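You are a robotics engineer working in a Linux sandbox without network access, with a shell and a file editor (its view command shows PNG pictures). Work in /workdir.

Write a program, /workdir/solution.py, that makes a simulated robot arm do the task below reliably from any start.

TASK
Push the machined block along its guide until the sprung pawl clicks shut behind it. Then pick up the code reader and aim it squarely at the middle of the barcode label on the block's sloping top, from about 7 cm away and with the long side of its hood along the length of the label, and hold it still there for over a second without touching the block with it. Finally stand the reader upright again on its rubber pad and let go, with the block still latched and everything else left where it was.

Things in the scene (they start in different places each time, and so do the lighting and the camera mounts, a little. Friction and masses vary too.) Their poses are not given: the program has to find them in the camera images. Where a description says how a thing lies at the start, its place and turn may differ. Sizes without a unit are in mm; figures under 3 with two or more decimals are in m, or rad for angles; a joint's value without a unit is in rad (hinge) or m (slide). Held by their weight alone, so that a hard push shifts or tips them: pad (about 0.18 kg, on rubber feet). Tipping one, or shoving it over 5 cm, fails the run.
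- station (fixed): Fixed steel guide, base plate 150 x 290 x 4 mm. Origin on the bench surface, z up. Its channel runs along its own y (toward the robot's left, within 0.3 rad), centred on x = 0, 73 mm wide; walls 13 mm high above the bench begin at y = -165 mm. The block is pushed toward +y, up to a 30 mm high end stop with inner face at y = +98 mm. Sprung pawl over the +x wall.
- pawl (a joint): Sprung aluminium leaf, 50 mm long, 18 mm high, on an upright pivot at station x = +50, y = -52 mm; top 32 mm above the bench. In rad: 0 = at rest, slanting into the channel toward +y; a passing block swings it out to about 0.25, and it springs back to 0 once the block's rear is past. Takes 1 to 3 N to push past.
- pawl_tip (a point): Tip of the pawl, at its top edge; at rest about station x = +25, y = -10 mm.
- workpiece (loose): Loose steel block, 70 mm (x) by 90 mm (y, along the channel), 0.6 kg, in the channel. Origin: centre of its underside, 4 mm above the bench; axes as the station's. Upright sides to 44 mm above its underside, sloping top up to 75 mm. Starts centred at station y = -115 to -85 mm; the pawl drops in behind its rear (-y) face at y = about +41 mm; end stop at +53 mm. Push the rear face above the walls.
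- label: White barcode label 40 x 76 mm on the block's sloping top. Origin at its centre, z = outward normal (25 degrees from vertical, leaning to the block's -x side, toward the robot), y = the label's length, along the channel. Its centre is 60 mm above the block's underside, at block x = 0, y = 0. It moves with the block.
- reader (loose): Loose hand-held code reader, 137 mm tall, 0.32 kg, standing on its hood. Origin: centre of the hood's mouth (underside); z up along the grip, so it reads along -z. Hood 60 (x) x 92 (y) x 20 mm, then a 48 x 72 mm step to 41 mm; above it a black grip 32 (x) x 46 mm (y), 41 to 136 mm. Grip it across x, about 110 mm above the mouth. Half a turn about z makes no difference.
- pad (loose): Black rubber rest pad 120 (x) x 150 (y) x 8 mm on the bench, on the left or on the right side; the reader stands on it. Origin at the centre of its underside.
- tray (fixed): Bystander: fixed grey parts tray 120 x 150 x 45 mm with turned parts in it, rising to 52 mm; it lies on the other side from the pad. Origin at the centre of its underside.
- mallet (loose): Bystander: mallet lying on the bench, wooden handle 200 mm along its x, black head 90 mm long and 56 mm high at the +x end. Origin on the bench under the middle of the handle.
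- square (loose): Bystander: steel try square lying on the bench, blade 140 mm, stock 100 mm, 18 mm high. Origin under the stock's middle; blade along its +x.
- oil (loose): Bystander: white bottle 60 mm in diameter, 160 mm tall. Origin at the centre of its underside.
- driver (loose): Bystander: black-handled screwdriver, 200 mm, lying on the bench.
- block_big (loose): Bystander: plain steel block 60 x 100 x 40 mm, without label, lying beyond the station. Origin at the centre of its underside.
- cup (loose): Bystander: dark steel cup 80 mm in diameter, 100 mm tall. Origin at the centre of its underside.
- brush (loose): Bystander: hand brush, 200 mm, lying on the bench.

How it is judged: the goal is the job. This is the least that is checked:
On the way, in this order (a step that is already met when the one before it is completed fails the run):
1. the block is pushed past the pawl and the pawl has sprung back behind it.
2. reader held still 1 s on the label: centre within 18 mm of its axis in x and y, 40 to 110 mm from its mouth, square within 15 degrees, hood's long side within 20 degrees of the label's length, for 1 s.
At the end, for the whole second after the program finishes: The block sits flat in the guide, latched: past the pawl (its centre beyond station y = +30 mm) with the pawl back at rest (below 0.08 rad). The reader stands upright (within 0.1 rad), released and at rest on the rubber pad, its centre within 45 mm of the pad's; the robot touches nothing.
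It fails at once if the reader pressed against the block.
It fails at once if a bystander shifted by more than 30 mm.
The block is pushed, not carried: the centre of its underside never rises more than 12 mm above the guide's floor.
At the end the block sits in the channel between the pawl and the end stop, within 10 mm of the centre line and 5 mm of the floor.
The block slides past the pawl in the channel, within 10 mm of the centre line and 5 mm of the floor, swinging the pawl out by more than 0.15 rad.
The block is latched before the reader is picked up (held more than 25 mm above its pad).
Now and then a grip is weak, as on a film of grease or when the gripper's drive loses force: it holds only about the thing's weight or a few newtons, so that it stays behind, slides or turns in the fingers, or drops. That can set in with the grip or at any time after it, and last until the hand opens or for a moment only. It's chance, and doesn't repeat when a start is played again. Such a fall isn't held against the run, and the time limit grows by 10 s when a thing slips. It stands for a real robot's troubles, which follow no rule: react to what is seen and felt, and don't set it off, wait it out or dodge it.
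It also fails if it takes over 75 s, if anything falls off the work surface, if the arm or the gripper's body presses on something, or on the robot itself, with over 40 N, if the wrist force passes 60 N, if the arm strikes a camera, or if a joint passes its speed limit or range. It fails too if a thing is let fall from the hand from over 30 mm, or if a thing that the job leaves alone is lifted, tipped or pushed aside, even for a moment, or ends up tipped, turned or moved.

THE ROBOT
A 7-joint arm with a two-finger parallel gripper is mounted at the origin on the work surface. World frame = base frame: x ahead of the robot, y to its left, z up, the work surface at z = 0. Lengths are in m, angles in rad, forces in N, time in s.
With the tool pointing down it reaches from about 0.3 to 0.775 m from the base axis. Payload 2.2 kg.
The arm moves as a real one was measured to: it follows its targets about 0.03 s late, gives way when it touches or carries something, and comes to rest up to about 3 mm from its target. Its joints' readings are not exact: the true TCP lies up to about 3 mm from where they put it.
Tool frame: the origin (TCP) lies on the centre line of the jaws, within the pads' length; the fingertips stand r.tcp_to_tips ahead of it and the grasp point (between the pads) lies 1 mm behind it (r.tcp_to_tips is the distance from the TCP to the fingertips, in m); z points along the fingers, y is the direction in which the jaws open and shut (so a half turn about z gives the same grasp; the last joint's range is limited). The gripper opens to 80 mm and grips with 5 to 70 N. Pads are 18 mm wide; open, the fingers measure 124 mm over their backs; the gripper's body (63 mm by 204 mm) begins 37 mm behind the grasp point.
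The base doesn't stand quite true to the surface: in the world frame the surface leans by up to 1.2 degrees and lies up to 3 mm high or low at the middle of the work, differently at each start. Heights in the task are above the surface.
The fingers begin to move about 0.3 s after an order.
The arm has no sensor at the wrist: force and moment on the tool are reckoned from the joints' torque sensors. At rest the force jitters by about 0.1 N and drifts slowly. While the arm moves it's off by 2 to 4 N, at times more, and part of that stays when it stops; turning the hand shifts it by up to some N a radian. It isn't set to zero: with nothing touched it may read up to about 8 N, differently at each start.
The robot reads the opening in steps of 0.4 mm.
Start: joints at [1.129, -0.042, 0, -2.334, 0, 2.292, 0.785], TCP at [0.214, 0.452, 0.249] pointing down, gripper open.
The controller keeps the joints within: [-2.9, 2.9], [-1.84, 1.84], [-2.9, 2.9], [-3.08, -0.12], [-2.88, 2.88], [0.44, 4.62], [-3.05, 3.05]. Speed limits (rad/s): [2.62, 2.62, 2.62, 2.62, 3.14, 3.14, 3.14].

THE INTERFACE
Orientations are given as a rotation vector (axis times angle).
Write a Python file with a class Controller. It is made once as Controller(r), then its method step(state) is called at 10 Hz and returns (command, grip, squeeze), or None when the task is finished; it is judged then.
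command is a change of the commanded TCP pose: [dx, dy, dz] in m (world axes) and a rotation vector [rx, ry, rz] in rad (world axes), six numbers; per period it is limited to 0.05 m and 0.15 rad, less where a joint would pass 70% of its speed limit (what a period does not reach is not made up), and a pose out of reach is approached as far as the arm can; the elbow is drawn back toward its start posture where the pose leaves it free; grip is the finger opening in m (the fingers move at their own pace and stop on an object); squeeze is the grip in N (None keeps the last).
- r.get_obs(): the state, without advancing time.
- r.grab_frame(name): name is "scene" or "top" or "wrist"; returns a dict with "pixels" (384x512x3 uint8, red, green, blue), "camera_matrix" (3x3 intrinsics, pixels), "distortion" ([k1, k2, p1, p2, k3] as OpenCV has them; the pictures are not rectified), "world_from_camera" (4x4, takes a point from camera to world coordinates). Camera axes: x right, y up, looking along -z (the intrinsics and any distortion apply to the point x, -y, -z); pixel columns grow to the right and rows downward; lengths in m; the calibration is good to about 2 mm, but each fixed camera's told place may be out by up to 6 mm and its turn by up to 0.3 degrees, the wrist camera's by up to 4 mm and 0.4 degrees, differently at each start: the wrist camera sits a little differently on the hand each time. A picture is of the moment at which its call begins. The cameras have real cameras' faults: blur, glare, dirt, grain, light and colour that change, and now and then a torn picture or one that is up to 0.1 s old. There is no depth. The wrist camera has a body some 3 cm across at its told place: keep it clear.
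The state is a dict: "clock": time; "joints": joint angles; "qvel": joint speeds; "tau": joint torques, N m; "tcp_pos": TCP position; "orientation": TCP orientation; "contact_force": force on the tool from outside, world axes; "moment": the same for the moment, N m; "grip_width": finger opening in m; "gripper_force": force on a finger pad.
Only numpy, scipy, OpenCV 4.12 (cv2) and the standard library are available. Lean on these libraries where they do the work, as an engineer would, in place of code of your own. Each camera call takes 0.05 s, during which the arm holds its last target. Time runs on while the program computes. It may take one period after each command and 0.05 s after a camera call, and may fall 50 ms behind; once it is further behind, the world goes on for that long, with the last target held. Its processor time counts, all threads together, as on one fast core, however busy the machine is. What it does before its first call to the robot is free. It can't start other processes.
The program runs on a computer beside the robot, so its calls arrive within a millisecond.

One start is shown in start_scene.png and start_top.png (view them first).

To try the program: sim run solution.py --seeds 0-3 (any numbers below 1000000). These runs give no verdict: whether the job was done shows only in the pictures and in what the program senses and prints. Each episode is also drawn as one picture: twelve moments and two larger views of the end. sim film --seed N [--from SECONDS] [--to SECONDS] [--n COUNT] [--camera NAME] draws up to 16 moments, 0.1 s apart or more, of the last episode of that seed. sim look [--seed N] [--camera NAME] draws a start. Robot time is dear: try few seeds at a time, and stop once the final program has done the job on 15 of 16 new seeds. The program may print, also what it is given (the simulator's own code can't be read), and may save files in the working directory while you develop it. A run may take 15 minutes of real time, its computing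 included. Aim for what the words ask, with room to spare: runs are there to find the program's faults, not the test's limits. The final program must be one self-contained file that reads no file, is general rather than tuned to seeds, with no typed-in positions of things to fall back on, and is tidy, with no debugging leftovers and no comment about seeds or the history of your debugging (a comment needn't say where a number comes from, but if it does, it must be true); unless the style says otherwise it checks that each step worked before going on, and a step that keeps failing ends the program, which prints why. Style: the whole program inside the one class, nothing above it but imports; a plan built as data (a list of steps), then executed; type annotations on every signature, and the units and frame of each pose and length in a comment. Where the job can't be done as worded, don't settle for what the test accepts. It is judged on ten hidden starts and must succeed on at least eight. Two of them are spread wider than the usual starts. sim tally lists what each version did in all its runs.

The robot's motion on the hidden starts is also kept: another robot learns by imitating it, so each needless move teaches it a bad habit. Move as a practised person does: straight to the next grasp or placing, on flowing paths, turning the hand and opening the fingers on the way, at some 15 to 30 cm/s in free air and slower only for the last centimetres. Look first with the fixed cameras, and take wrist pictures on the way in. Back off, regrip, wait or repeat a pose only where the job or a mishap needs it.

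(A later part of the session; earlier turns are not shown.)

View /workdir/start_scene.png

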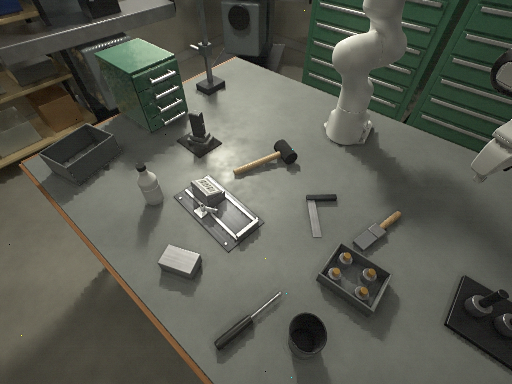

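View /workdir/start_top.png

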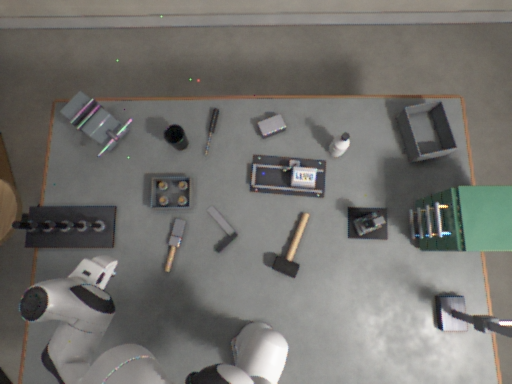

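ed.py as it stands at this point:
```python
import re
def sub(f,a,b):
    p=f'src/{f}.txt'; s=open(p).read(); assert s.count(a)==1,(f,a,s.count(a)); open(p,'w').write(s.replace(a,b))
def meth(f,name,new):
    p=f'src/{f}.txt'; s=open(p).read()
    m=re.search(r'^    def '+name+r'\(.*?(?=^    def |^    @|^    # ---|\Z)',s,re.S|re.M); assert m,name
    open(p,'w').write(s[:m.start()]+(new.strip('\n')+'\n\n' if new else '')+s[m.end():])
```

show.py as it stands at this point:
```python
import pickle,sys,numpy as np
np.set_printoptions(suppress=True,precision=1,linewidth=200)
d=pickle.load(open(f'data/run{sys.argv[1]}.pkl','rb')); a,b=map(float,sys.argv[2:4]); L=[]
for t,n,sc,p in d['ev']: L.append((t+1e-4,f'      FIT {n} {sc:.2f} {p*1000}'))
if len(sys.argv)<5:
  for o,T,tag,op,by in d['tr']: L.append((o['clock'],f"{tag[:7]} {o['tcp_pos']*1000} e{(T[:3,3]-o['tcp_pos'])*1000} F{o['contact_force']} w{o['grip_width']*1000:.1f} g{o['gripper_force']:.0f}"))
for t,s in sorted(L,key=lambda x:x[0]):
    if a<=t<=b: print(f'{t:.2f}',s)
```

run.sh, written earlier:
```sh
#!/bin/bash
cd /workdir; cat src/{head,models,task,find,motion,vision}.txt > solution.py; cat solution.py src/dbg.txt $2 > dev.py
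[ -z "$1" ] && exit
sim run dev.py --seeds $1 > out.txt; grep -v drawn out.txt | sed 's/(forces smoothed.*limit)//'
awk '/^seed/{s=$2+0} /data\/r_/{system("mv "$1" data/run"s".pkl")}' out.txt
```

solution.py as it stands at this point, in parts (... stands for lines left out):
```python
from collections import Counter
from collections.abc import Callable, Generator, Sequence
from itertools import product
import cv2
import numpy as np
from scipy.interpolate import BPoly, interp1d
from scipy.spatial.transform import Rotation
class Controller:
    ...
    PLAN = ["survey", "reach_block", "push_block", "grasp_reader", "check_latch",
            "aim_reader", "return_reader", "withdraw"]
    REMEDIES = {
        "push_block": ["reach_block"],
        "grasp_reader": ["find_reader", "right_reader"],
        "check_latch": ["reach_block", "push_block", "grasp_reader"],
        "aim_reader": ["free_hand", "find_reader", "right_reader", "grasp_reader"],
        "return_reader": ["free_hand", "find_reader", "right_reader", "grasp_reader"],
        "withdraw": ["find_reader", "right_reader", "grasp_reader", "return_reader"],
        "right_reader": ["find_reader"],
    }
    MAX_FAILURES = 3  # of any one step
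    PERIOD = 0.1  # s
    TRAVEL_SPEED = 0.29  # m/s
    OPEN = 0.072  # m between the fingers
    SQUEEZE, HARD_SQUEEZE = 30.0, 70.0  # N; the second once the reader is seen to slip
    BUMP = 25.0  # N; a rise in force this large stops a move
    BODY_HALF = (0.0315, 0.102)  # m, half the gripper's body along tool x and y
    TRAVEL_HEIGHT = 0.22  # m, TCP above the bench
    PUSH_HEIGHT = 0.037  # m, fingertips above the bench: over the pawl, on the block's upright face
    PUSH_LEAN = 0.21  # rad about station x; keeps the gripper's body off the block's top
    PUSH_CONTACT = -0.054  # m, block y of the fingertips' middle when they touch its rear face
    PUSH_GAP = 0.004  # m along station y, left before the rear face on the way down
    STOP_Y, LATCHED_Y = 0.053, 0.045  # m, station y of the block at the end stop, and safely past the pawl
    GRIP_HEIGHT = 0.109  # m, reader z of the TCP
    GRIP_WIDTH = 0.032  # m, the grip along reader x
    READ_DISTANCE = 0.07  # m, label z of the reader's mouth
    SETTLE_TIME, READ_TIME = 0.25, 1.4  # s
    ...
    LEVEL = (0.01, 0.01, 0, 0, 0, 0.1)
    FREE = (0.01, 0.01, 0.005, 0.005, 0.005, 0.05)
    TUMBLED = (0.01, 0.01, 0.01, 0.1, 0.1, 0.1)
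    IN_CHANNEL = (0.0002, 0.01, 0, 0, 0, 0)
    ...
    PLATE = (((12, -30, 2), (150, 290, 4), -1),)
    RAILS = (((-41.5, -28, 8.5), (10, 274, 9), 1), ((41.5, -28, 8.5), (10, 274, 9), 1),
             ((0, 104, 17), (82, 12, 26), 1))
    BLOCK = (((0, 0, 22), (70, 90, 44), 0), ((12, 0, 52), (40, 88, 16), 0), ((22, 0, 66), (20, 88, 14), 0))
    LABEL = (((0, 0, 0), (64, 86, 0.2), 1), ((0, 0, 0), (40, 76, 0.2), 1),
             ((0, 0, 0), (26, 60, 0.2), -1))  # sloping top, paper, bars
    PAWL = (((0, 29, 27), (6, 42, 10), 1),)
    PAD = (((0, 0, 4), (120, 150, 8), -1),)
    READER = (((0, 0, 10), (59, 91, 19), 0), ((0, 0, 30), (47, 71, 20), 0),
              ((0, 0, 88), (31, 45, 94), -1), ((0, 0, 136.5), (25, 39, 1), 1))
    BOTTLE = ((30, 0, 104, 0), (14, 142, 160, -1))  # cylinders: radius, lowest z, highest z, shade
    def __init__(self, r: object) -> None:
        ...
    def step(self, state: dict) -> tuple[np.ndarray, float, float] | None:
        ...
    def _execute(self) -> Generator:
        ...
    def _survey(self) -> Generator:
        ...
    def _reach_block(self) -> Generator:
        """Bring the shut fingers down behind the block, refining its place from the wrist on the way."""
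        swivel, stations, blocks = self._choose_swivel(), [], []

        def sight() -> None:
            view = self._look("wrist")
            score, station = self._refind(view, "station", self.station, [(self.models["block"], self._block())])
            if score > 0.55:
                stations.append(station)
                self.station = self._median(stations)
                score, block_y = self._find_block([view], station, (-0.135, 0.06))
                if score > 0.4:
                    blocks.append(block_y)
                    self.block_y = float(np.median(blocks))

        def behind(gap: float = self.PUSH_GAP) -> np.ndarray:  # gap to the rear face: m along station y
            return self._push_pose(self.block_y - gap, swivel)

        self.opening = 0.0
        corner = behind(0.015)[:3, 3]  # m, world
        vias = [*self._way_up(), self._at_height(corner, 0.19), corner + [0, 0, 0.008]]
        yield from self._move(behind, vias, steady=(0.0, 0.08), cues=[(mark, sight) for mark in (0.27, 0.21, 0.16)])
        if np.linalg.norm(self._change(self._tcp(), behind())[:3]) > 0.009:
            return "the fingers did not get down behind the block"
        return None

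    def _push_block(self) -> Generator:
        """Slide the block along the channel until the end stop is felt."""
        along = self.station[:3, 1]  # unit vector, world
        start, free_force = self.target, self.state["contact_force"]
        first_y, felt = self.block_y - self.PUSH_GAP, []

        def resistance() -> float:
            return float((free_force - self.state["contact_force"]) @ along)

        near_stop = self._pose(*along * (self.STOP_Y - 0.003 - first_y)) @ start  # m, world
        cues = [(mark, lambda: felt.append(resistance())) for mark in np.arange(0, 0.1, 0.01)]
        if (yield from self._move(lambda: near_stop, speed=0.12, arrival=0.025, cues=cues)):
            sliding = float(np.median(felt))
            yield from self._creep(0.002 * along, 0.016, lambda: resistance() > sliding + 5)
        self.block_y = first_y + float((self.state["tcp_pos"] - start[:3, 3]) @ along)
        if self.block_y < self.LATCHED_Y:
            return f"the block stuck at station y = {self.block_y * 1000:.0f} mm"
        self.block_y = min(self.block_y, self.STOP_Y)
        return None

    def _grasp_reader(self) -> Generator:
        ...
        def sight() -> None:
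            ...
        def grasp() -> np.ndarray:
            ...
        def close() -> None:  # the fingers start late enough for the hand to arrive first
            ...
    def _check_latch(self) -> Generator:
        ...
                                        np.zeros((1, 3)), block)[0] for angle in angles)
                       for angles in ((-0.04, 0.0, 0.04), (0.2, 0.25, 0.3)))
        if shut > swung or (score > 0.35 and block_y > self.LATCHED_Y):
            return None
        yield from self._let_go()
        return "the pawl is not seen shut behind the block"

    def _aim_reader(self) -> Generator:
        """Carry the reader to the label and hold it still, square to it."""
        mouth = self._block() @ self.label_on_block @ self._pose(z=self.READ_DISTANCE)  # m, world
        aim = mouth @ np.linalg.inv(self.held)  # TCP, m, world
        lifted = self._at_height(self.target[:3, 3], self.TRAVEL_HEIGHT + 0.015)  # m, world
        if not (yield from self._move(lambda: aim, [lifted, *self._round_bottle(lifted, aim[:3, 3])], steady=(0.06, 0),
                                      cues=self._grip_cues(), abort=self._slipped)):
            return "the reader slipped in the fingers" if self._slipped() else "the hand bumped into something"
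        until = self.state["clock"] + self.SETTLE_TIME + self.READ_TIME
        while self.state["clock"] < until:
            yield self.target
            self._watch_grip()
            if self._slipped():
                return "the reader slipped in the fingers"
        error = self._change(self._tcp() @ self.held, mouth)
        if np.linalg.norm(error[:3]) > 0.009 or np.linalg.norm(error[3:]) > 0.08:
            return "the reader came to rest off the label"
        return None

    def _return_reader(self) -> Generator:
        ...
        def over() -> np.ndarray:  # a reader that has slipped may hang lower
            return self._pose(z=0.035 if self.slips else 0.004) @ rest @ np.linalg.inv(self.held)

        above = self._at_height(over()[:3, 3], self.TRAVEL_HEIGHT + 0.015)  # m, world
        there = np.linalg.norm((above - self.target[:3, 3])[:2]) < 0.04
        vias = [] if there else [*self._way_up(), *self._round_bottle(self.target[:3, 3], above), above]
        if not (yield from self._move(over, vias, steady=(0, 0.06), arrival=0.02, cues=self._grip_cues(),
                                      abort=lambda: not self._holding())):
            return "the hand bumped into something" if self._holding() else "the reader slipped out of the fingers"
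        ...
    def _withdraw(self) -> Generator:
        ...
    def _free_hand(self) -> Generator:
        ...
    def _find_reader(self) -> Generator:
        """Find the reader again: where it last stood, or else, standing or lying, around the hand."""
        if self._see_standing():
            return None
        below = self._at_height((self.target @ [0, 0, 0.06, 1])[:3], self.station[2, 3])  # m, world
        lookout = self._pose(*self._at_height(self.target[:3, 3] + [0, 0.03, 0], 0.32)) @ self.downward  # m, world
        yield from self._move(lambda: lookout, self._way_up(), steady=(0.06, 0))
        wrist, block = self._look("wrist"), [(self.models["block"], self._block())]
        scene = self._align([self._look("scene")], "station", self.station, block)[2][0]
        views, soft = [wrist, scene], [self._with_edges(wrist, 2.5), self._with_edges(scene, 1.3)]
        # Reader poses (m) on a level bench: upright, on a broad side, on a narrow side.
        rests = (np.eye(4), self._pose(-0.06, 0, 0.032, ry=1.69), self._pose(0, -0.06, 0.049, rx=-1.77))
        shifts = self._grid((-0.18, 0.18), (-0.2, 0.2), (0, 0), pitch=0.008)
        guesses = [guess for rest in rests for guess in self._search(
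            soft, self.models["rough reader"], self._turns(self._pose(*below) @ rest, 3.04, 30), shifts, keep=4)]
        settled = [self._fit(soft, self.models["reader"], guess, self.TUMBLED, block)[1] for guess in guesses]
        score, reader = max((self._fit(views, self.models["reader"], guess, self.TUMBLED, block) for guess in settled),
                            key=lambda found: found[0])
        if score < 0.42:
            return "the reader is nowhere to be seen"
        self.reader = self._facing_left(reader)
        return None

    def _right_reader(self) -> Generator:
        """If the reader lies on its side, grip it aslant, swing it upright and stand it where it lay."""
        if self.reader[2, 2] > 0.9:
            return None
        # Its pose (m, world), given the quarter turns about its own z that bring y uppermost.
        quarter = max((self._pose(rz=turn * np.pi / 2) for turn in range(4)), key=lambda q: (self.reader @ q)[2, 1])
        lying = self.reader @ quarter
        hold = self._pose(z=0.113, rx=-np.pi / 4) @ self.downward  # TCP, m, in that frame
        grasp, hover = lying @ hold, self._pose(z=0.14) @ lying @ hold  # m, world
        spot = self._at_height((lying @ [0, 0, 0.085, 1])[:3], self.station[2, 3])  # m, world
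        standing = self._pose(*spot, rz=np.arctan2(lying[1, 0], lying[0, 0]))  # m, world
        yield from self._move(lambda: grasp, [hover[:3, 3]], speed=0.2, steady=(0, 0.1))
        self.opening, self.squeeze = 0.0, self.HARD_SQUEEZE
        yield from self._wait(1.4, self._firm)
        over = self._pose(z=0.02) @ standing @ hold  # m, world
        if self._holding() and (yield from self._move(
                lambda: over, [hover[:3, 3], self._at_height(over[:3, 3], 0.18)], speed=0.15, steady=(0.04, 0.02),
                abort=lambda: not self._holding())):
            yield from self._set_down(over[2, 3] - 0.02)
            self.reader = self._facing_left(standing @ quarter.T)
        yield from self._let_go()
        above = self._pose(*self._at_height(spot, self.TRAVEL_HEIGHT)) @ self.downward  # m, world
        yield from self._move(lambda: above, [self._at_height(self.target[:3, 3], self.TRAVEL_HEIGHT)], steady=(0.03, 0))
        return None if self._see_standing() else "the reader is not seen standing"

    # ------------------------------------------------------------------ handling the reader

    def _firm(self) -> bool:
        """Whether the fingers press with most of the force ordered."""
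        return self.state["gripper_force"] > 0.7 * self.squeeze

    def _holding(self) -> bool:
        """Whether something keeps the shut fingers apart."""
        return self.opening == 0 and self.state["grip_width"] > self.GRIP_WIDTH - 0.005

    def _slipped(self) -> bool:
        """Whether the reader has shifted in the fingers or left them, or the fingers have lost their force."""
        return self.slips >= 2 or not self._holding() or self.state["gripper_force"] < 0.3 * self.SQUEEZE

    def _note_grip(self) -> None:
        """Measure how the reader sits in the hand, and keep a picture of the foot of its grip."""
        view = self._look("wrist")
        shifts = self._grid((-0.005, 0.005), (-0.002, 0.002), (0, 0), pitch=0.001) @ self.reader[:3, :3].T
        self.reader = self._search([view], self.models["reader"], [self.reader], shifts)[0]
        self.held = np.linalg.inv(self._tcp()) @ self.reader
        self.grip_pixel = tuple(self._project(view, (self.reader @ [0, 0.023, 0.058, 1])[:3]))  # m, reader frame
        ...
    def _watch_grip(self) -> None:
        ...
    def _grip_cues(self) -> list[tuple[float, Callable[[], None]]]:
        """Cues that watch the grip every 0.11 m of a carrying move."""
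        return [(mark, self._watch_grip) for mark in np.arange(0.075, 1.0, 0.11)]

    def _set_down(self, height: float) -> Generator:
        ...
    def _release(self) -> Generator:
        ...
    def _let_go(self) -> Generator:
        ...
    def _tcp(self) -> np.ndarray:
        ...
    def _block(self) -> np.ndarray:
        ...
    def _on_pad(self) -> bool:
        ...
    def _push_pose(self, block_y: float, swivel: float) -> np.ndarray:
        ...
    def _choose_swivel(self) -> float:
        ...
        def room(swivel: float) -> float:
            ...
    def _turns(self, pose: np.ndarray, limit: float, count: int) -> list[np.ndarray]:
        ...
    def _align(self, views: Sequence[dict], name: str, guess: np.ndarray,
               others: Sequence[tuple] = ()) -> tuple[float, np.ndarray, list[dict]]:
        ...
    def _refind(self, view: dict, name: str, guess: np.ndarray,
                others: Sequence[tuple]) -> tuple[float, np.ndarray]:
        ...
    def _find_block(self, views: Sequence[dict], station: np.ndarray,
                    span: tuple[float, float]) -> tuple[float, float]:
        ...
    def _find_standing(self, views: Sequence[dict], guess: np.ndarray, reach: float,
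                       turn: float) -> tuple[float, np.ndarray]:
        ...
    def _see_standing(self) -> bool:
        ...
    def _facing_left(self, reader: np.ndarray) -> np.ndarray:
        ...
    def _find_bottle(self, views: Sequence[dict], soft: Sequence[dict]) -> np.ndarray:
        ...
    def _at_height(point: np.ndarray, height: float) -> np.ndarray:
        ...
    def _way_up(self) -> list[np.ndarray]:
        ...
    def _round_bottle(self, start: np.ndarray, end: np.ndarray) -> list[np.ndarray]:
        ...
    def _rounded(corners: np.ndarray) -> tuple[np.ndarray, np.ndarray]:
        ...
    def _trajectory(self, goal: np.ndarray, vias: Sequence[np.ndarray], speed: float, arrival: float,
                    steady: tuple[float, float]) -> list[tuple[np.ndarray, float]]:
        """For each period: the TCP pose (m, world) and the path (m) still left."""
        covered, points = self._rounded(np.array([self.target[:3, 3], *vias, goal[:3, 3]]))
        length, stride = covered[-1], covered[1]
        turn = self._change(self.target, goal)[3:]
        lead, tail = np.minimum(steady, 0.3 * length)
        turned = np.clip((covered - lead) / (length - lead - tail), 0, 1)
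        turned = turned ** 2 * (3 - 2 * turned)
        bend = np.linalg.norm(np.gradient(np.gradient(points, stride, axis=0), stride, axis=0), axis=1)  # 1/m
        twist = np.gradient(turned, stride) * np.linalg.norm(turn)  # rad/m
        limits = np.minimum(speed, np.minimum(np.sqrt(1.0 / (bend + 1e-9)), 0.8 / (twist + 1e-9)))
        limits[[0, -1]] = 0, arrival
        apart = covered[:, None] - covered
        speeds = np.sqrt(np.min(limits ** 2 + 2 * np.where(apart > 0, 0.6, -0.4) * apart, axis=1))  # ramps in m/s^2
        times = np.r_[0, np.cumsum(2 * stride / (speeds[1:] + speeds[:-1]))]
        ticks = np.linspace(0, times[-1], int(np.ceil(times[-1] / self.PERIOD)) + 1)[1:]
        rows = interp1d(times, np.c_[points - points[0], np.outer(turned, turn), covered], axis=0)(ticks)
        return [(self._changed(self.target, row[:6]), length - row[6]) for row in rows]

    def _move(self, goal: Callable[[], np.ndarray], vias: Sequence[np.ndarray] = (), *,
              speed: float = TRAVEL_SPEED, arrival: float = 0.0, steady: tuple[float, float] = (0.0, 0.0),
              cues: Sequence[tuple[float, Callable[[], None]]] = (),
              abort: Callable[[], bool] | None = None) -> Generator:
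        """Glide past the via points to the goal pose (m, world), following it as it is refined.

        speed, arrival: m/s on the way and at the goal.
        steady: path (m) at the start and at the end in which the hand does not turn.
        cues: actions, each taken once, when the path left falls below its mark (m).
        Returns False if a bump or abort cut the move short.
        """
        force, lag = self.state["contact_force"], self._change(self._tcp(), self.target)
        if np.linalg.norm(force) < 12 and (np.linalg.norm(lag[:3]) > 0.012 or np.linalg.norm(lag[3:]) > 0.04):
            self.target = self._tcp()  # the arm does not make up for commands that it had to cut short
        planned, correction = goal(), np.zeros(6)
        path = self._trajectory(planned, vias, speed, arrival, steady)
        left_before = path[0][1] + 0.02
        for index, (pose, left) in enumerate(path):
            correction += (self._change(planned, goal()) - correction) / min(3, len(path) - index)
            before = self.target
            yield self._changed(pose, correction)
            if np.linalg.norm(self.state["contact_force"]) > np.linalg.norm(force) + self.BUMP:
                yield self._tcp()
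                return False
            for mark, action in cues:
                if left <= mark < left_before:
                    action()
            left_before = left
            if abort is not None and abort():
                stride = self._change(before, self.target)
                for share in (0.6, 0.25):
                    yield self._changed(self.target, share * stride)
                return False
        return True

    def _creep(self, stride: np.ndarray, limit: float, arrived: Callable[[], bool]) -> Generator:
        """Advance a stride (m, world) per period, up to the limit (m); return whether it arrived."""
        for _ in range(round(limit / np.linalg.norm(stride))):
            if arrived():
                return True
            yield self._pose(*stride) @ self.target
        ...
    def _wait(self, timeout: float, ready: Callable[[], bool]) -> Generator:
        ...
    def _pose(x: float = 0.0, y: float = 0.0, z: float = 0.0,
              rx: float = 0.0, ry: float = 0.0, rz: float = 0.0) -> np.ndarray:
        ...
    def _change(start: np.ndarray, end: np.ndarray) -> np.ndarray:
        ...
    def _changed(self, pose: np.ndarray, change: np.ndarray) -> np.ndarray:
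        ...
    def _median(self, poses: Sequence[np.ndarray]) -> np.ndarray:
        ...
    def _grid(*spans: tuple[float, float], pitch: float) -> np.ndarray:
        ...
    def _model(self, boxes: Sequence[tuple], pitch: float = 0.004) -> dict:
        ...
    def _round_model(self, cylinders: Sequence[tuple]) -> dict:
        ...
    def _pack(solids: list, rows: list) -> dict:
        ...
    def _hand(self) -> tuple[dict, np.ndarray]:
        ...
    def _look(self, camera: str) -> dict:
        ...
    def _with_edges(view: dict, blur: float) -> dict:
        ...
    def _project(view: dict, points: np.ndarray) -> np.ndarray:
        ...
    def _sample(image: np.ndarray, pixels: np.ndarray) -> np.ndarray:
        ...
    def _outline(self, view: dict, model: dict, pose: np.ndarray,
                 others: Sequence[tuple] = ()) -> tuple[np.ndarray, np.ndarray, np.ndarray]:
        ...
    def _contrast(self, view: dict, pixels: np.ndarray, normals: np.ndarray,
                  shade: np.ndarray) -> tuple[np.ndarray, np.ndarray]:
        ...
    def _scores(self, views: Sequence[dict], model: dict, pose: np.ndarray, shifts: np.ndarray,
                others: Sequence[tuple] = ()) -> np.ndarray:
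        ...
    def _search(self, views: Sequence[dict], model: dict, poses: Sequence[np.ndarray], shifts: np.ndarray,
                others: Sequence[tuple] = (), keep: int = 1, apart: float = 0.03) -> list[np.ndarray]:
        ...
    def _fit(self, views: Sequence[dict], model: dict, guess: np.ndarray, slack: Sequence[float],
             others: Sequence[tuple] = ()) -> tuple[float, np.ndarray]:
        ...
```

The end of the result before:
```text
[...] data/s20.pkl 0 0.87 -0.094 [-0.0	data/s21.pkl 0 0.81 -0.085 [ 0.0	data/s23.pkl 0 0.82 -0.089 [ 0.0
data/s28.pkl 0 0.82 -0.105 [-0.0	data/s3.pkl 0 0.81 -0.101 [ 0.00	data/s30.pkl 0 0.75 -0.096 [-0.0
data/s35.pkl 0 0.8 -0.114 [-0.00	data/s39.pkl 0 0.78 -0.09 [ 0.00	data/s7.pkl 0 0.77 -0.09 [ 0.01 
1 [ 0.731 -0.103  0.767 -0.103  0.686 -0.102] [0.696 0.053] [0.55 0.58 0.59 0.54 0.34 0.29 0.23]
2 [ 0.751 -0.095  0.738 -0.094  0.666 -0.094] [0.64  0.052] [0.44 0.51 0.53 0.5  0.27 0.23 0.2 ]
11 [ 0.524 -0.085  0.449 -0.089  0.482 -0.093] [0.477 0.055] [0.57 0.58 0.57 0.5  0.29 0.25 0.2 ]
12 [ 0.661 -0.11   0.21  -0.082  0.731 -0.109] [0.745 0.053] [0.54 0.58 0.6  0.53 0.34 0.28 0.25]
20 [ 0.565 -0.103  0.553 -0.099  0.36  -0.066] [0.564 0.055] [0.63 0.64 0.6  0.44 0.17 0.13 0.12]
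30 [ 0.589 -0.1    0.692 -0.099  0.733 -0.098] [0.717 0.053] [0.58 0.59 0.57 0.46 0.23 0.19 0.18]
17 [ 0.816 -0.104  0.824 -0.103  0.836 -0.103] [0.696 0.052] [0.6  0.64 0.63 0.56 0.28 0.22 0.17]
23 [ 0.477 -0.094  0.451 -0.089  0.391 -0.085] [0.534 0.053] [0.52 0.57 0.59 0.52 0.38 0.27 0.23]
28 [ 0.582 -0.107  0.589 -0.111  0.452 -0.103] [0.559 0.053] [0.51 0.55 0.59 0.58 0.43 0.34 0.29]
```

```bash
cd /workdir; python3 - <<'E'
from ed import *
sub('task','self._choose_swivel(), [], []','self._choose_swivel(), [], [self.block_y]')
sub('dbg',"        if c is None or o['clock']>73:","""        if c is None or o['clock']>73 or np.linalg.norm(o['contact_force'])>45:""")
E
for x in "40 0.0" "41 1.0" "42 3.0" "43 5.6"; do set -- $x; cat > inj.txt <<E
    t0=None
    def inject(s,c):
        t=s.state['clock']
        if s.t0 is None and s.robot.tag=='_aim_reader': s.t0=t+$2; print('drop at',s.t0)
        if s.t0 is not None and s.t0<=t<s.t0+.35: return c[0],.04,c[2]
        return c
E
./run.sh $1 inj.txt; grep drawn out.txt; done
```

```text
seed 40: stopped at 34.50 s: the arm or the gripper's body pressed on something with over 40 N (arm wrist2 on drawers_l_drawer0_c6) (34.5 s, 5.62 s of it while the program computed)
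  peaks : {'wrist_N': 37.11, 'joint_speed': 0.75}
  printed:
    drop at 9.575
    aim_reader failed: the reader slipped in the fingers
    right_reader failed: the reader is not seen standing
    find_reader failed: the reader is nowhere to be seen
1 run
seed 40 drawn, picture: /workdir/pics/film_28_40.png
seed 41: ran (27.52 s, 2.07 s of it while the program computed)
  peaks : {'wrist_N': 6.88, 'joint_speed': 0.46}
  printed:
    drop at 10.8417
    aim_reader failed: the reader slipped in the fingers
    Done: block latched, reader held on the label and stood back on its pad.
    data/r_1799217497.2797.pkl t=26.2
1 run
seed 41 drawn, picture: /workdir/pics/film_29_41.png
seed 42: ran (30.67 s, 2.27 s of it while the program computed)
  peaks : {'wrist_N': 6.85, 'joint_speed': 0.45}
  printed:
    drop at 12.9417
    aim_reader failed: the reader slipped in the fingers
    Done: block latched, reader held on the label and stood back on its pad.
    data/r_1799217580.5103.pkl t=29.3
1 run
seed 42 drawn, picture: /workdir/pics/film_30_42.png
seed 43: ran (25.93 s, 2.18 s of it while the program computed)
  peaks : {'wrist_N': 19.54, 'joint_speed': 0.72}
  printed:
    drop at 16.3333
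    return_reader failed: the reader slipped out of the fingers
    data/r_1799217644.0889.pkl t=24.6
1 run
seed 43 drawn, picture: /workdir/pics/film_31_43.png
```

```bash
cd /workdir; python3 -c "
import cv2,numpy as np
I=[cv2.imread(f'pics/film_{28+i}_{40+i}.png') for i in range(4)]
cv2.imwrite('v.png',np.hstack([I[1][:675],I[2][:675]]))"; python3 show.py 43 16 25 | grep -v "FIT reader 0.[0-3]" | cut -c1-110
```

View /workdir/pics/film_28_40.png

View /workdir/pics/film_31_43.png

View /workdir/v.png

```text
16.13 _return [466.7  29.3 226.5] e[0.7 8.4 2.7] F[ 0.8 -2.5 -3.4] w32.0 g30
16.23 _return [464.8  55.4 227.6] e[ 1.6 10.3  2. ] F[ 0.7 -2.6 -2. ] w32.0 g30
16.33 _return [463.1  89.3 229.3] e[2.3 4.4 0.8] F[ 0.   1.4 -2.7] w32.0 g30
16.43 _return [462.  115.9 228.9] e[2.5 5.8 1.6] F[-0.3  0.7 -2.8] w32.0 g30
16.43       FIT slip 30.00 [0.]
16.58 _return [462.8 138.7 229.2] e[ 0.7 11.   1.7] F[ 1.3 -3.7 -3.4] w32.0 g30
16.68 _return [460.7 166.1 229.3] e[ 1.8 11.6  2. ] F[ 0.9 -0.9 -1.7] w34.0 g0
16.78 _return [459.5 201.4 232.3] e[ 2.   4.3 -0.5] F[1.4 2.3 0.8] w39.1 g0
16.88 _return [458.5 227.6 232.6] e[ 2.   6.1 -0.4] F[ 0.6 -0.4 -0.4] w39.9 g0
16.88       FIT slip 70.00 [1.]
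17.03 _return [460.4 250.6 235.9] e[-0.8 11.1  7. ] F[-0.1 -3.9 -2.4] w39.9 g0
17.13 _return [458.3 278.3 248.3] e[ 0.3 11.4  2. ] F[ 1.  -0.3 -0.2] w37.9 g0
17.23 _return [454.5 312.6 257.2] e[ 3.   5.  -2.1] F[-0.7  1.5  0.8] w29.2 g0
17.23       FIT slip 70.00 [2.]
17.38 _return [456.6 335.  255.2] e[ 0.  10.6  0.9] F[ 0.2 -3.1 -0.8] w14.2 g0
17.48 _return [456.3 356.3 255.1] e[-0.3  6.1  1.7] F[-0.3  0.9  0.5] w4.3 g0
17.58 _return [453.9 373.2 256.5] e[ 1.8 -3.9  0.5] F[-1.4  4.2 -0.5] w0.4 g0
17.68 _free_h [455.5 372.6 257.1] e[ 0.3 -3.3 -0.1] F[-1.5  2.7 -0.6] w0.4 g0
17.78 _free_h [458.2 368.  256.7] e[-2.5  1.3  0.4] F[-0.2  1.3 -1.1] w0.4 g0
17.88 _free_h [457.3 369.1 256.5] e[-1.6  0.2  0.6] F[-0.7  1.5  0.1] w0.4 g0
17.98 _free_h [456.  370.7 256.6] e[-0.2 -1.4  0.4] F[-0.9  1.8 -0.2] w6.7 g0
18.08 _free_h [456.7 369.9 256.8] e[-0.9 -0.6  0.3] F[-0.9  0.9 -1. ] w16.2 g0
18.18 _free_h [457.1 369.3 256.6] e[-1.3 -0.   0.5] F[-0.4  1.  -0.5] w26.1 g0
18.28 _free_h [456.7 369.8 256.5] e[-1.  -0.5  0.5] F[-1.   1.3 -0. ] w35.9 g0
18.38 _free_h [456.6 370.  256.6] e[-0.8 -0.7  0.4] F[-0.7  1.   0.3] w46.2 g0
18.48 _free_h [456.8 369.8 256.7] e[-1.  -0.5  0.4] F[-0.2  1.1 -0.1] w56.1 g0
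18.63 _find_r [456.7 370.2 257.4] e[-1.   0.3  2.2] F[-0.2  0.4 -0.7] w69.9 g0
18.73 _find_r [457.  373.1 262.4] e[-1.3  1.1  4.9] F[-1.   0.1 -1.9] w71.9 g0
18.83 _find_r [456.9 378.6 274.2] e[-1.1  1.7  6.1] F[ 0.2  0.3 -1.8] w71.9 g0
18.93 _find_r [456.4 385.3 289.8] e[-0.7  1.3  3.7] F[ 0.6  0.4 -0.9] w71.9 g0
19.03 _find_r [456.  390.6 302.8] e[-0.2  1.4  1.7] F[ 0.5  0.8 -0.4] w71.9 g0
19.13 _find_r [455.7 394.7 312. ] e[0.1 1.4 1.1] F[-0.2  1.2 -1.3] w71.9 g0
19.23 _find_r [455.8 397.9 317.9] e[-0.   0.5  0.4] F[ 0.2  1.8 -1. ] w71.9 g0
19.33 _find_r [456.  399.3 320.4] e[-0.2 -0.  -0.4] F[ 0.4  1.3 -0.9] w71.9 g0
19.38       FIT station 0.73 [ 556.3 -127.4    2.4   -3.5   -5.   197.4]
19.38       FIT reader 0.43 [ 535.1  231.4   30.7 -396.3 1695.1  447.3]
19.38       FIT reader 0.52 [ 532.   232.6   24.6 -337.9 1657.6  458. ]
19.38       FIT reader 0.43 [  526.8   241.     31.9 -1448.8   941.7  -791.1]
21.33 _right_ [456.8 398.4 319.4] e[ 0.8 -0.3 -1.2] F[-1.1  1.2 -0.8] w71.9 g0
21.43 _right_ [460.2 395.6 316. ] e[ 3.2 -1.1 -3.3] F[-1.3  2.9 -0.2] w71.9 g0
21.53 _right_ [468.  390.4 307.3] e[ 4.9 -2.1 -3.7] F[-2.5  2.7  1.3] w71.9 g0
21.63 _right_ [479.  382.9 295.3] e[ 4.4 -1.4 -1.7] F[-1.6  2.2  0.3] w71.9 g0
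21.73 _right_ [490.6 376.  285.3] e[1.1 0.3 0.5] F[ 0.2  0.6 -0.6] w71.9 g0
21.83 _right_ [497.7 371.2 278.8] e[0.9 0.6 0.3] F[-1.2  1.4  0.4] w71.9 g0
21.93 _right_ [502.7 368.1 274. ] e[ 2.2 -0.3 -0.9] F[-1.9  1.4 -0.2] w71.9 g0
22.03 _right_ [508.4 364.4 268.3] e[ 2.3 -0.3 -0.7] F[-1.8  1.8 -0.4] w71.9 g0
22.13 _right_ [514.4 360.3 262.4] e[1.7 0.3 0.1] F[-1.6  1.2 -0.5] w71.9 g0
22.23 _right_ [519.6 357.  257.3] e[1.6 0.3 0.2] F[-1.4  0.7  0.5] w71.9 g0
22.33 _right_ [524.2 354.1 252.9] e[ 2.  -0.1 -0.1] F[-2.1  1.1  0.8] w71.9 g0
22.43 _right_ [528.9 351.1 248.3] e[ 2.1 -0.1 -0.1] F[-1.1  1.7  0.7] w71.9 g0
22.53 _right_ [533.7 347.9 243.5] e[ 2.  -0.   0.2] F[-1.6  1.5  1.1] w71.9 g0
22.63 _right_ [538.3 345.  239. ] e[ 2.  -0.1  0.3] F[-2.   2.3  1.1] w71.9 g0
22.73 _right_ [542.6 342.7 234.8] e[ 2.4 -0.7  0.1] F[-2.1  1.4  1.1] w71.9 g0
22.83 _right_ [547.  339.8 230.4] e[ 2.5 -0.8  0.1] F[-3.   0.7  0.8] w71.9 g0
22.93 _right_ [551.5 336.9 226. ] e[ 2.5 -0.8  0.2] F[-2.2  1.2 -0.1] w71.9 g0
23.03 _right_ [556.  334.2 221.6] e[ 2.6 -1.   0.3] F[-2.2  1.3  0.4] w71.9 g0
23.13 _right_ [560.4 331.3 217.2] e[ 2.7 -1.   0.2] F[-3.1  1.4  0.6] w71.9 g0
23.23 _right_ [564.9 328.5 212.7] e[ 2.7 -1.1  0.1] F[-3.6  0.9  0.2] w71.9 g0
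23.33 _right_ [569.5 325.4 208. ] e[ 2.6 -0.9  0. ] F[-2.6  0.2  1.8] w71.9 g0
23.43 _right_ [574.4 322.8 203.4] e[ 2.2 -1.2 -0.4] F[-1.7  0.8  1.5] w71.9 g0
23.53 _right_ [575.7 320.3 198.3] e[ 5.4 -1.6 -0.7] F[-1.1  0.8  1.1] w71.9 g0
23.63 _right_ [572.5 314.4 189.6] e[13.1  1.3  2.4] F[-2.9  0.1  0.8] w71.9 g0
23.73 _right_ [569.1 307.1 183.5] e[21.1  5.7  2.3] F[-2.7 -0.   0.7] w71.9 g0
23.83 _right_ [566.2 299.9 180.8] e[28.7  9.9 -1.8] F[-2.2 -0.   2.2] w71.9 g0
23.93 _right_ [562.8 293.5 172.3] e[37.  13.2 -0.8] F[-3.1 -0.9  2.6] w71.9 g0
24.03 _right_ [560.3 287.  160.7] e[44.5 16.4  2.2] F[-1.7 -0.8  1.4] w71.9 g0
24.13 _right_ [558.4 280.6 150.7] e[51.8 19.4  1.7] F[-1.9 -0.3  2. ] w71.9 g0
24.23 _right_ [557.4 273.7 139.3] e[59.1 22.3 -1.4] F[-3.9 -0.9  0.7] w71.9 g0
24.33 _right_ [557.2 266.5 122.6] e[65.4 25.6 -2.9] F[-2.7 -0.9  2.4] w71.9 g0
24.43 _right_ [558.6 261.  100.9] e[68.4 28.2 -0.1] F[-2.1 -2.   1.8] w71.9 g0
24.53 _right_ [559.8 257.5  80.5] e[69.8 30.   0.8] F[-3.3 -1.9  2. ] w71.9 g0
24.63 _right_ [559.8 255.9  64.7] e[70.6 31.1 -3. ] F[ 0.4  2.8 49.3] w71.9 g29
```

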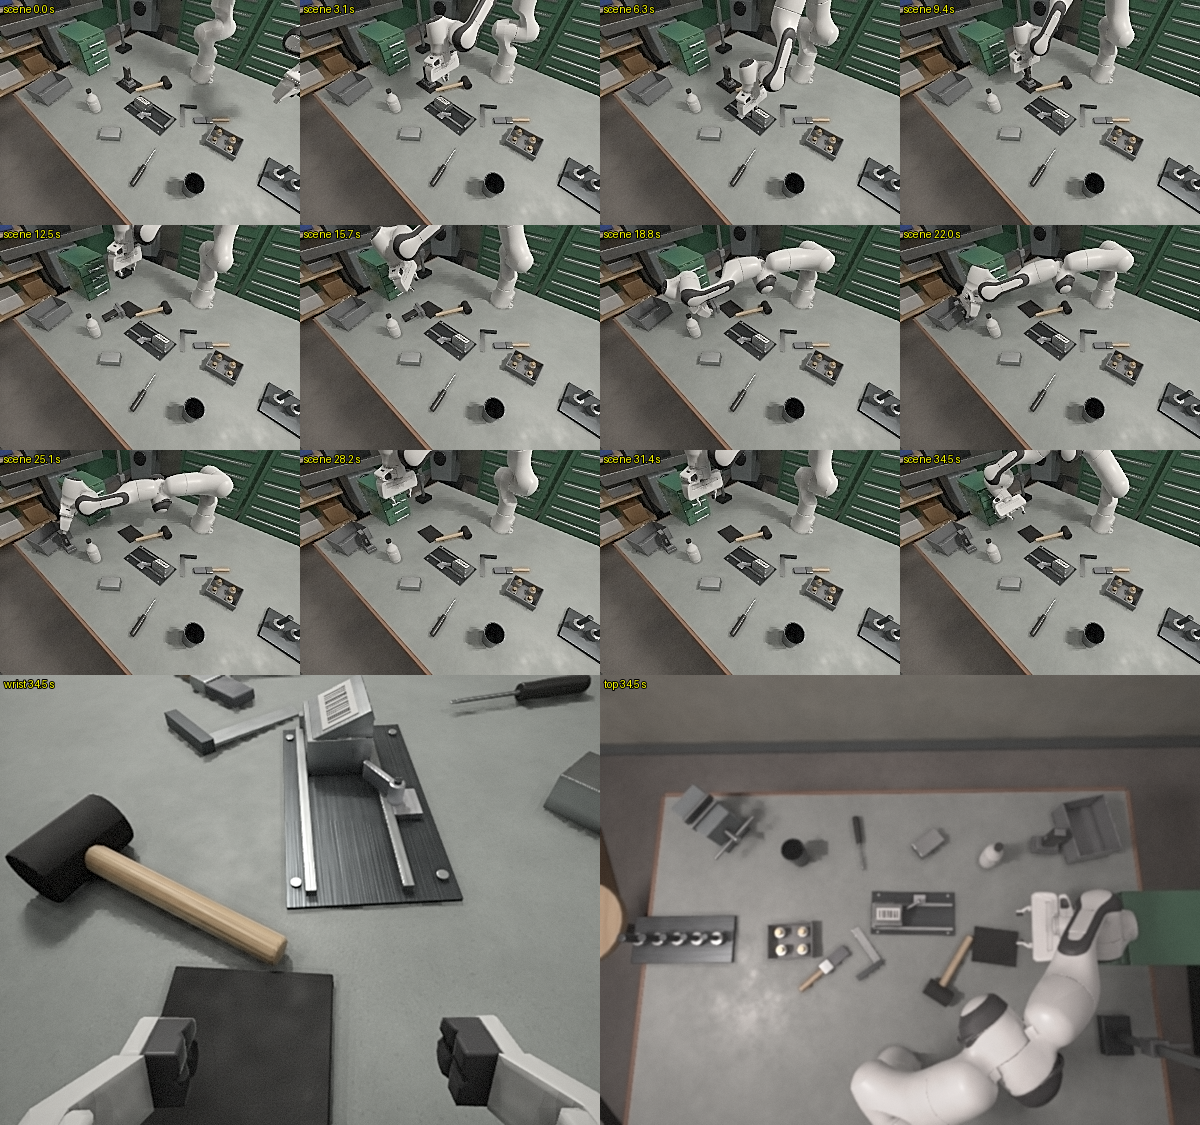

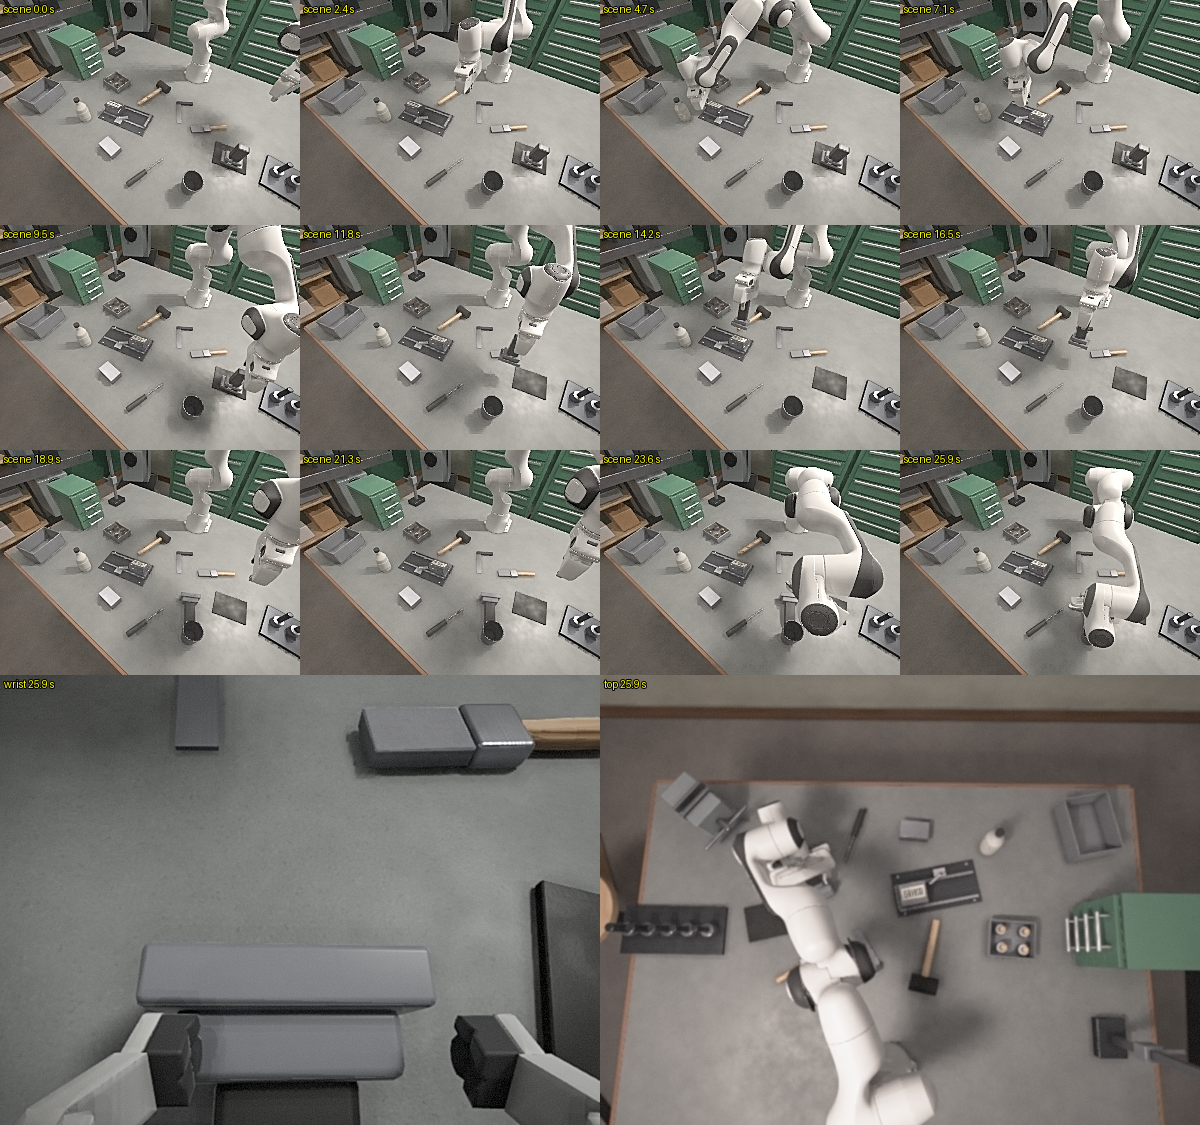

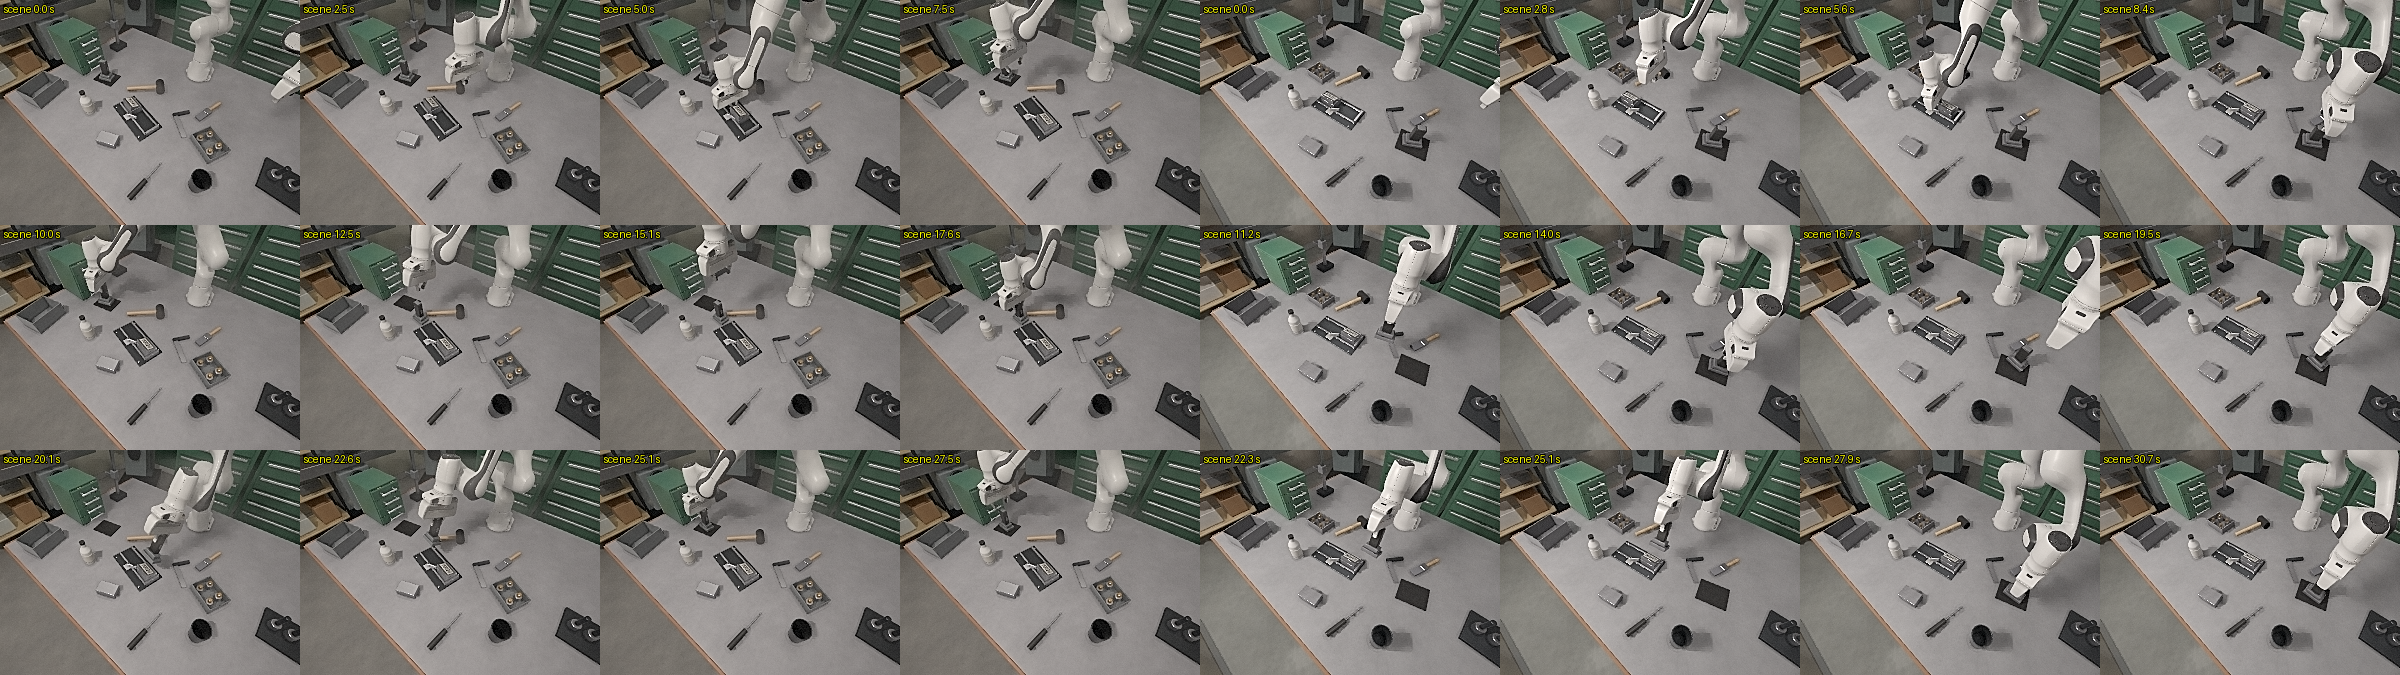

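```bash
cd /workdir; cat > e5.py <<'E'
from ed import *
meth('task','_right_reader','''
    def _right_reader(self) -> Generator:
        """If the reader lies on its side, grip it aslant, swing it upright and stand it where it lay."""
        if self.reader[2, 2] > 0.9:
            return None
        # Quarter turns about its own z that bring y uppermost.
        quarter = max((self._pose(rz=turn * np.pi / 2) for turn in range(4)), key=lambda q: (self.reader @ q)[2, 1])
        # The hand leans over its top, the less the more that top points away from the robot.
        outward = self.reader[:2, 2] @ self.reader[:2, 3] / np.linalg.norm(self.reader[:2, 3])
        slant = np.clip(0.65 - 0.65 * outward, 0.17, 0.78)
        hold = quarter @ self._pose(z=0.113, rx=-slant) @ self.downward  # TCP, m, reader frame

        def sight() -> None:
            view, model = self._look("wrist"), self.models["reader"]
            rough = self._fit([self._with_edges(view, 2.5)], model, self.reader, self.TUMBLED)[1]
            score, reader = self._fit([view], model, rough, self.TUMBLED)
            if score > 0.55:
                self.reader = self._median([self.reader, reader])

        hover = self._at_height((self.reader @ hold)[:3, 3], 0.17)  # m, world
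        if not (yield from self._move(lambda: self.reader @ hold, [hover], speed=0.15, steady=(0, 0.1),
                                      cues=[(0.1, sight), (0.07, sight)])):
            return "the hand cannot get to the fallen reader"
        self.opening, self.squeeze = 0.0, self.HARD_SQUEEZE
        yield from self._wait(1.4, self._firm)
        lying = self.reader @ quarter  # m, world
        spot = self._at_height((lying @ [0, 0, 0.085, 1])[:3], self.station[2, 3])  # m, world
        standing = self._pose(*spot, rz=np.arctan2(lying[1, 0], lying[0, 0])) @ quarter.T  # m, world
        over = self._pose(z=0.02) @ standing @ hold  # TCP, m, world
        if self._holding() and (yield from self._move(
                lambda: over, [hover, self._at_height(over[:3, 3], 0.18)], speed=0.15, steady=(0.04, 0.02),
                abort=lambda: not self._holding())):
            yield from self._set_down(over[2, 3] - 0.02)
            self.reader = self._facing_left(standing)
        elif self._holding():
            yield from self._move(lambda: self.reader @ hold, speed=0.1)
        yield from self._let_go()
        above = self._pose(*self._at_height(spot, self.TRAVEL_HEIGHT)) @ self.downward  # m, world
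        yield from self._move(lambda: above, [self._at_height(self.target[:3, 3], above[2, 3])], steady=(0.03, 0))
        return None if self._see_standing() else "the reader is not seen standing"
''')
sub('task','if score < 0.42:\n            return "the reader is nowhere','if score < 0.48:\n            return "the reader is nowhere')
sub('task','''"""Cues that watch the grip every 0.11 m of a carrying move."""
        return [(mark, self._watch_grip) for mark in np.arange(0.075, 1.0, 0.11)]''','''"""Cues that watch the grip just after a carrying move starts, and every 0.12 m of it."""
        return [(mark, self._watch_grip) for mark in (-0.01, *np.arange(0.075, 1.0, 0.12))]''')
sub('task','else "the hand bumped into something"\n        until','else "the hand was stopped on its way"\n        until')
sub('task','return "the hand bumped into something" if self._holding() else "the reader slipped out of the fingers"','return "the hand was stopped on its way" if self._holding() else "the reader slipped out of the fingers"')
meth('motion','_move','''
    def _move(self, goal: Callable[[], np.ndarray], vias: Sequence[np.ndarray] = (), *,
              speed: float = TRAVEL_SPEED, arrival: float = 0.0, steady: tuple[float, float] = (0.0, 0.0),
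              cues: Sequence[tuple[float, Callable[[], None]]] = (),
              abort: Callable[[], bool] | None = None) -> Generator:
        """Glide past the via points to the goal pose (m, world), following it as it is refined.

        speed, arrival: m/s on the way and at the goal.
        steady: path (m) at the start and at the end in which the hand does not turn.
        cues: actions to take at marks on the path (m before its end; if negative, after its start).
        Returns False if the move was cut short by a bump, by the arm's reach, or by abort.
        """
        force, lag = np.linalg.norm(self.state["contact_force"]), self._change(self._tcp(), self.target)
        if force < 12 and (np.linalg.norm(lag[:3]) > 0.012 or np.linalg.norm(lag[3:]) > 0.04):
            self.target = self._tcp()  # the arm does not make up for commands that it had to cut short
        planned, correction = goal(), np.zeros(6)
        poses, left = self._trajectory(planned, vias, speed, arrival, steady)
        cues = [(mark if mark >= 0 else left[0] + mark, action) for mark, action in cues]
        for index in range(1, len(poses)):
            owed, before = self._change(planned, goal()) - correction, self.target
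            correction += owed / min(max(3, np.linalg.norm(owed[:3]) / 0.003), len(poses) - index)
            yield self._changed(poses[index], correction)
            if np.linalg.norm(self.state["contact_force"]) > force + self.BUMP:
                yield self._tcp()
                return False
            if np.linalg.norm(self.target[:3, 3] - self.state["tcp_pos"]) > self.MAX_LAG:
                return False
            for action in dict.fromkeys(action for mark, action in cues if left[index] <= mark < left[index - 1]):
                action()
            if abort is not None and abort():
                stride = self._change(before, self.target)
                for share in (0.6, 0.25):
                    yield self._changed(self.target, share * stride)
                return False
        return True
''')
sub('motion','list[tuple[np.ndarray, float]]','tuple[list[np.ndarray], np.ndarray]')
sub('motion','For each period: the TCP pose (m, world) and the path (m) still left','TCP poses (m, world), one period apart from the present one on, and the path (m) left at each')
sub('motion','+ 1)[1:]','+ 1)')
sub('motion','[(self._changed(self.target, row[:6]), length - row[6]) for row in rows]','[self._changed(self.target, row[:6]) for row in rows], length - rows[:, 6]')
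sub('head','    BODY_HALF','    MAX_LAG = 0.03  # m; so does the TCP falling this far behind its target\n    BODY_HALF')
sub('task','np.arange(0, 0.1, 0.01)]','np.arange(0.001, 0.1, 0.01)]')
sub('task','float(np.median(felt))','float(np.median(felt or [0.0]))')
E
python3 e5.py
cat > drop.sh <<'X'
cat > inj.txt <<E
    t0=None
    _st=step
    def step(s,o):
        t=o['clock']
        if s.t0 is None and s.robot.tag=='_aim_reader': s.t0=t+$2; print('drop at',s.t0)
        if s.t0 is not None and $3 and s.t0+.3<=t<s.t0+1.6: return np.zeros(6),(.07 if t<s.t0+.6 else 0),None
        return s._st(o)
    def inject(s,c):
        t=s.state['clock']
        if s.t0 is not None and s.t0<=t<s.t0+.35: return c[0],(.07 if $3 else .04),c[2]
        return c
E
./run.sh $1 inj.txt; grep drawn out.txt
X
bash drop.sh 40 -0.001 0; bash drop.sh 42 3.0 1; bash drop.sh 44 3.2 1
cat > inj.txt <<E
    t0=None;done=False
    def inject(s,c):
        t=s.state['clock']
        if s.t0 is None and s.robot.tag=='_aim_reader': s.t0=t+1.2
        if s.t0 is not None and t>s.t0 and not s.done: s.slips=2; s.done=True
        return c
E
./run.sh 35 inj.txt; grep drawn out.txt
```

```text
seed 40: ran (25.4 s, 6.3 s of it while the program computed)
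  peaks : {'wrist_N': 7.58, 'joint_speed': 0.76}
  printed:
    drop at 9.699
    aim_reader failed: the reader slipped in the fingers
    right_reader failed: the hand cannot get to the fallen reader
    right_reader failed: the hand cannot get to the fallen reader
    right_reader failed: the hand cannot get to the fallen reader
    Giving up: right_reader has failed 3 times.
    data/r_1799217966.1802.pkl t=24.1
1 run
seed 40 drawn, picture: /workdir/pics/film_32_40.png
seed 42: ran (33.02 s, 6.12 s of it while the program computed)
  peaks : {'wrist_N': 6.92, 'joint_speed': 1.0}
  printed:
    drop at 13.0917
    aim_reader failed: the reader slipped in the fingers
    right_reader failed: the hand cannot get to the fallen reader
    right_reader failed: the hand cannot get to the fallen reader
    right_reader failed: the hand cannot get to the fallen reader
    Giving up: right_reader has failed 3 times.
    data/r_1799218046.7107.pkl t=31.7
1 run
seed 42 drawn, picture: /workdir/pics/film_33_42.png
seed 44: ran (34.35 s, 5.9 s of it while the program computed)
  peaks : {'wrist_N': 5.64, 'joint_speed': 0.78}
  printed:
    drop at 13.6583
    aim_reader failed: the reader slipped in the fingers
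    right_reader failed: the hand cannot get to the fallen reader
    right_reader failed: the hand cannot get to the fallen reader
    right_reader failed: the hand cannot get to the fallen reader
    Giving up: right_reader has failed 3 times.
    data/r_1799218132.9310.pkl t=33.0
1 run
seed 44 drawn, picture: /workdir/pics/film_34_44.png
seed 35: ran (10.42 s, 0.38 s of it while the program computed)
  peaks : {'wrist_N': 35.34, 'joint_speed': 0.42}
  printed:
    reach_block failed: the fingers did not get down behind the block
    reach_block failed: the fingers did not get down behind the block
    reach_block failed: the fingers did not get down behind the block
    Giving up: reach_block has failed 3 times.
    data/r_1799218157.8876.pkl t=9.1
1 run
seed 35 drawn, picture: /workdir/pics/film_35_35.png
```

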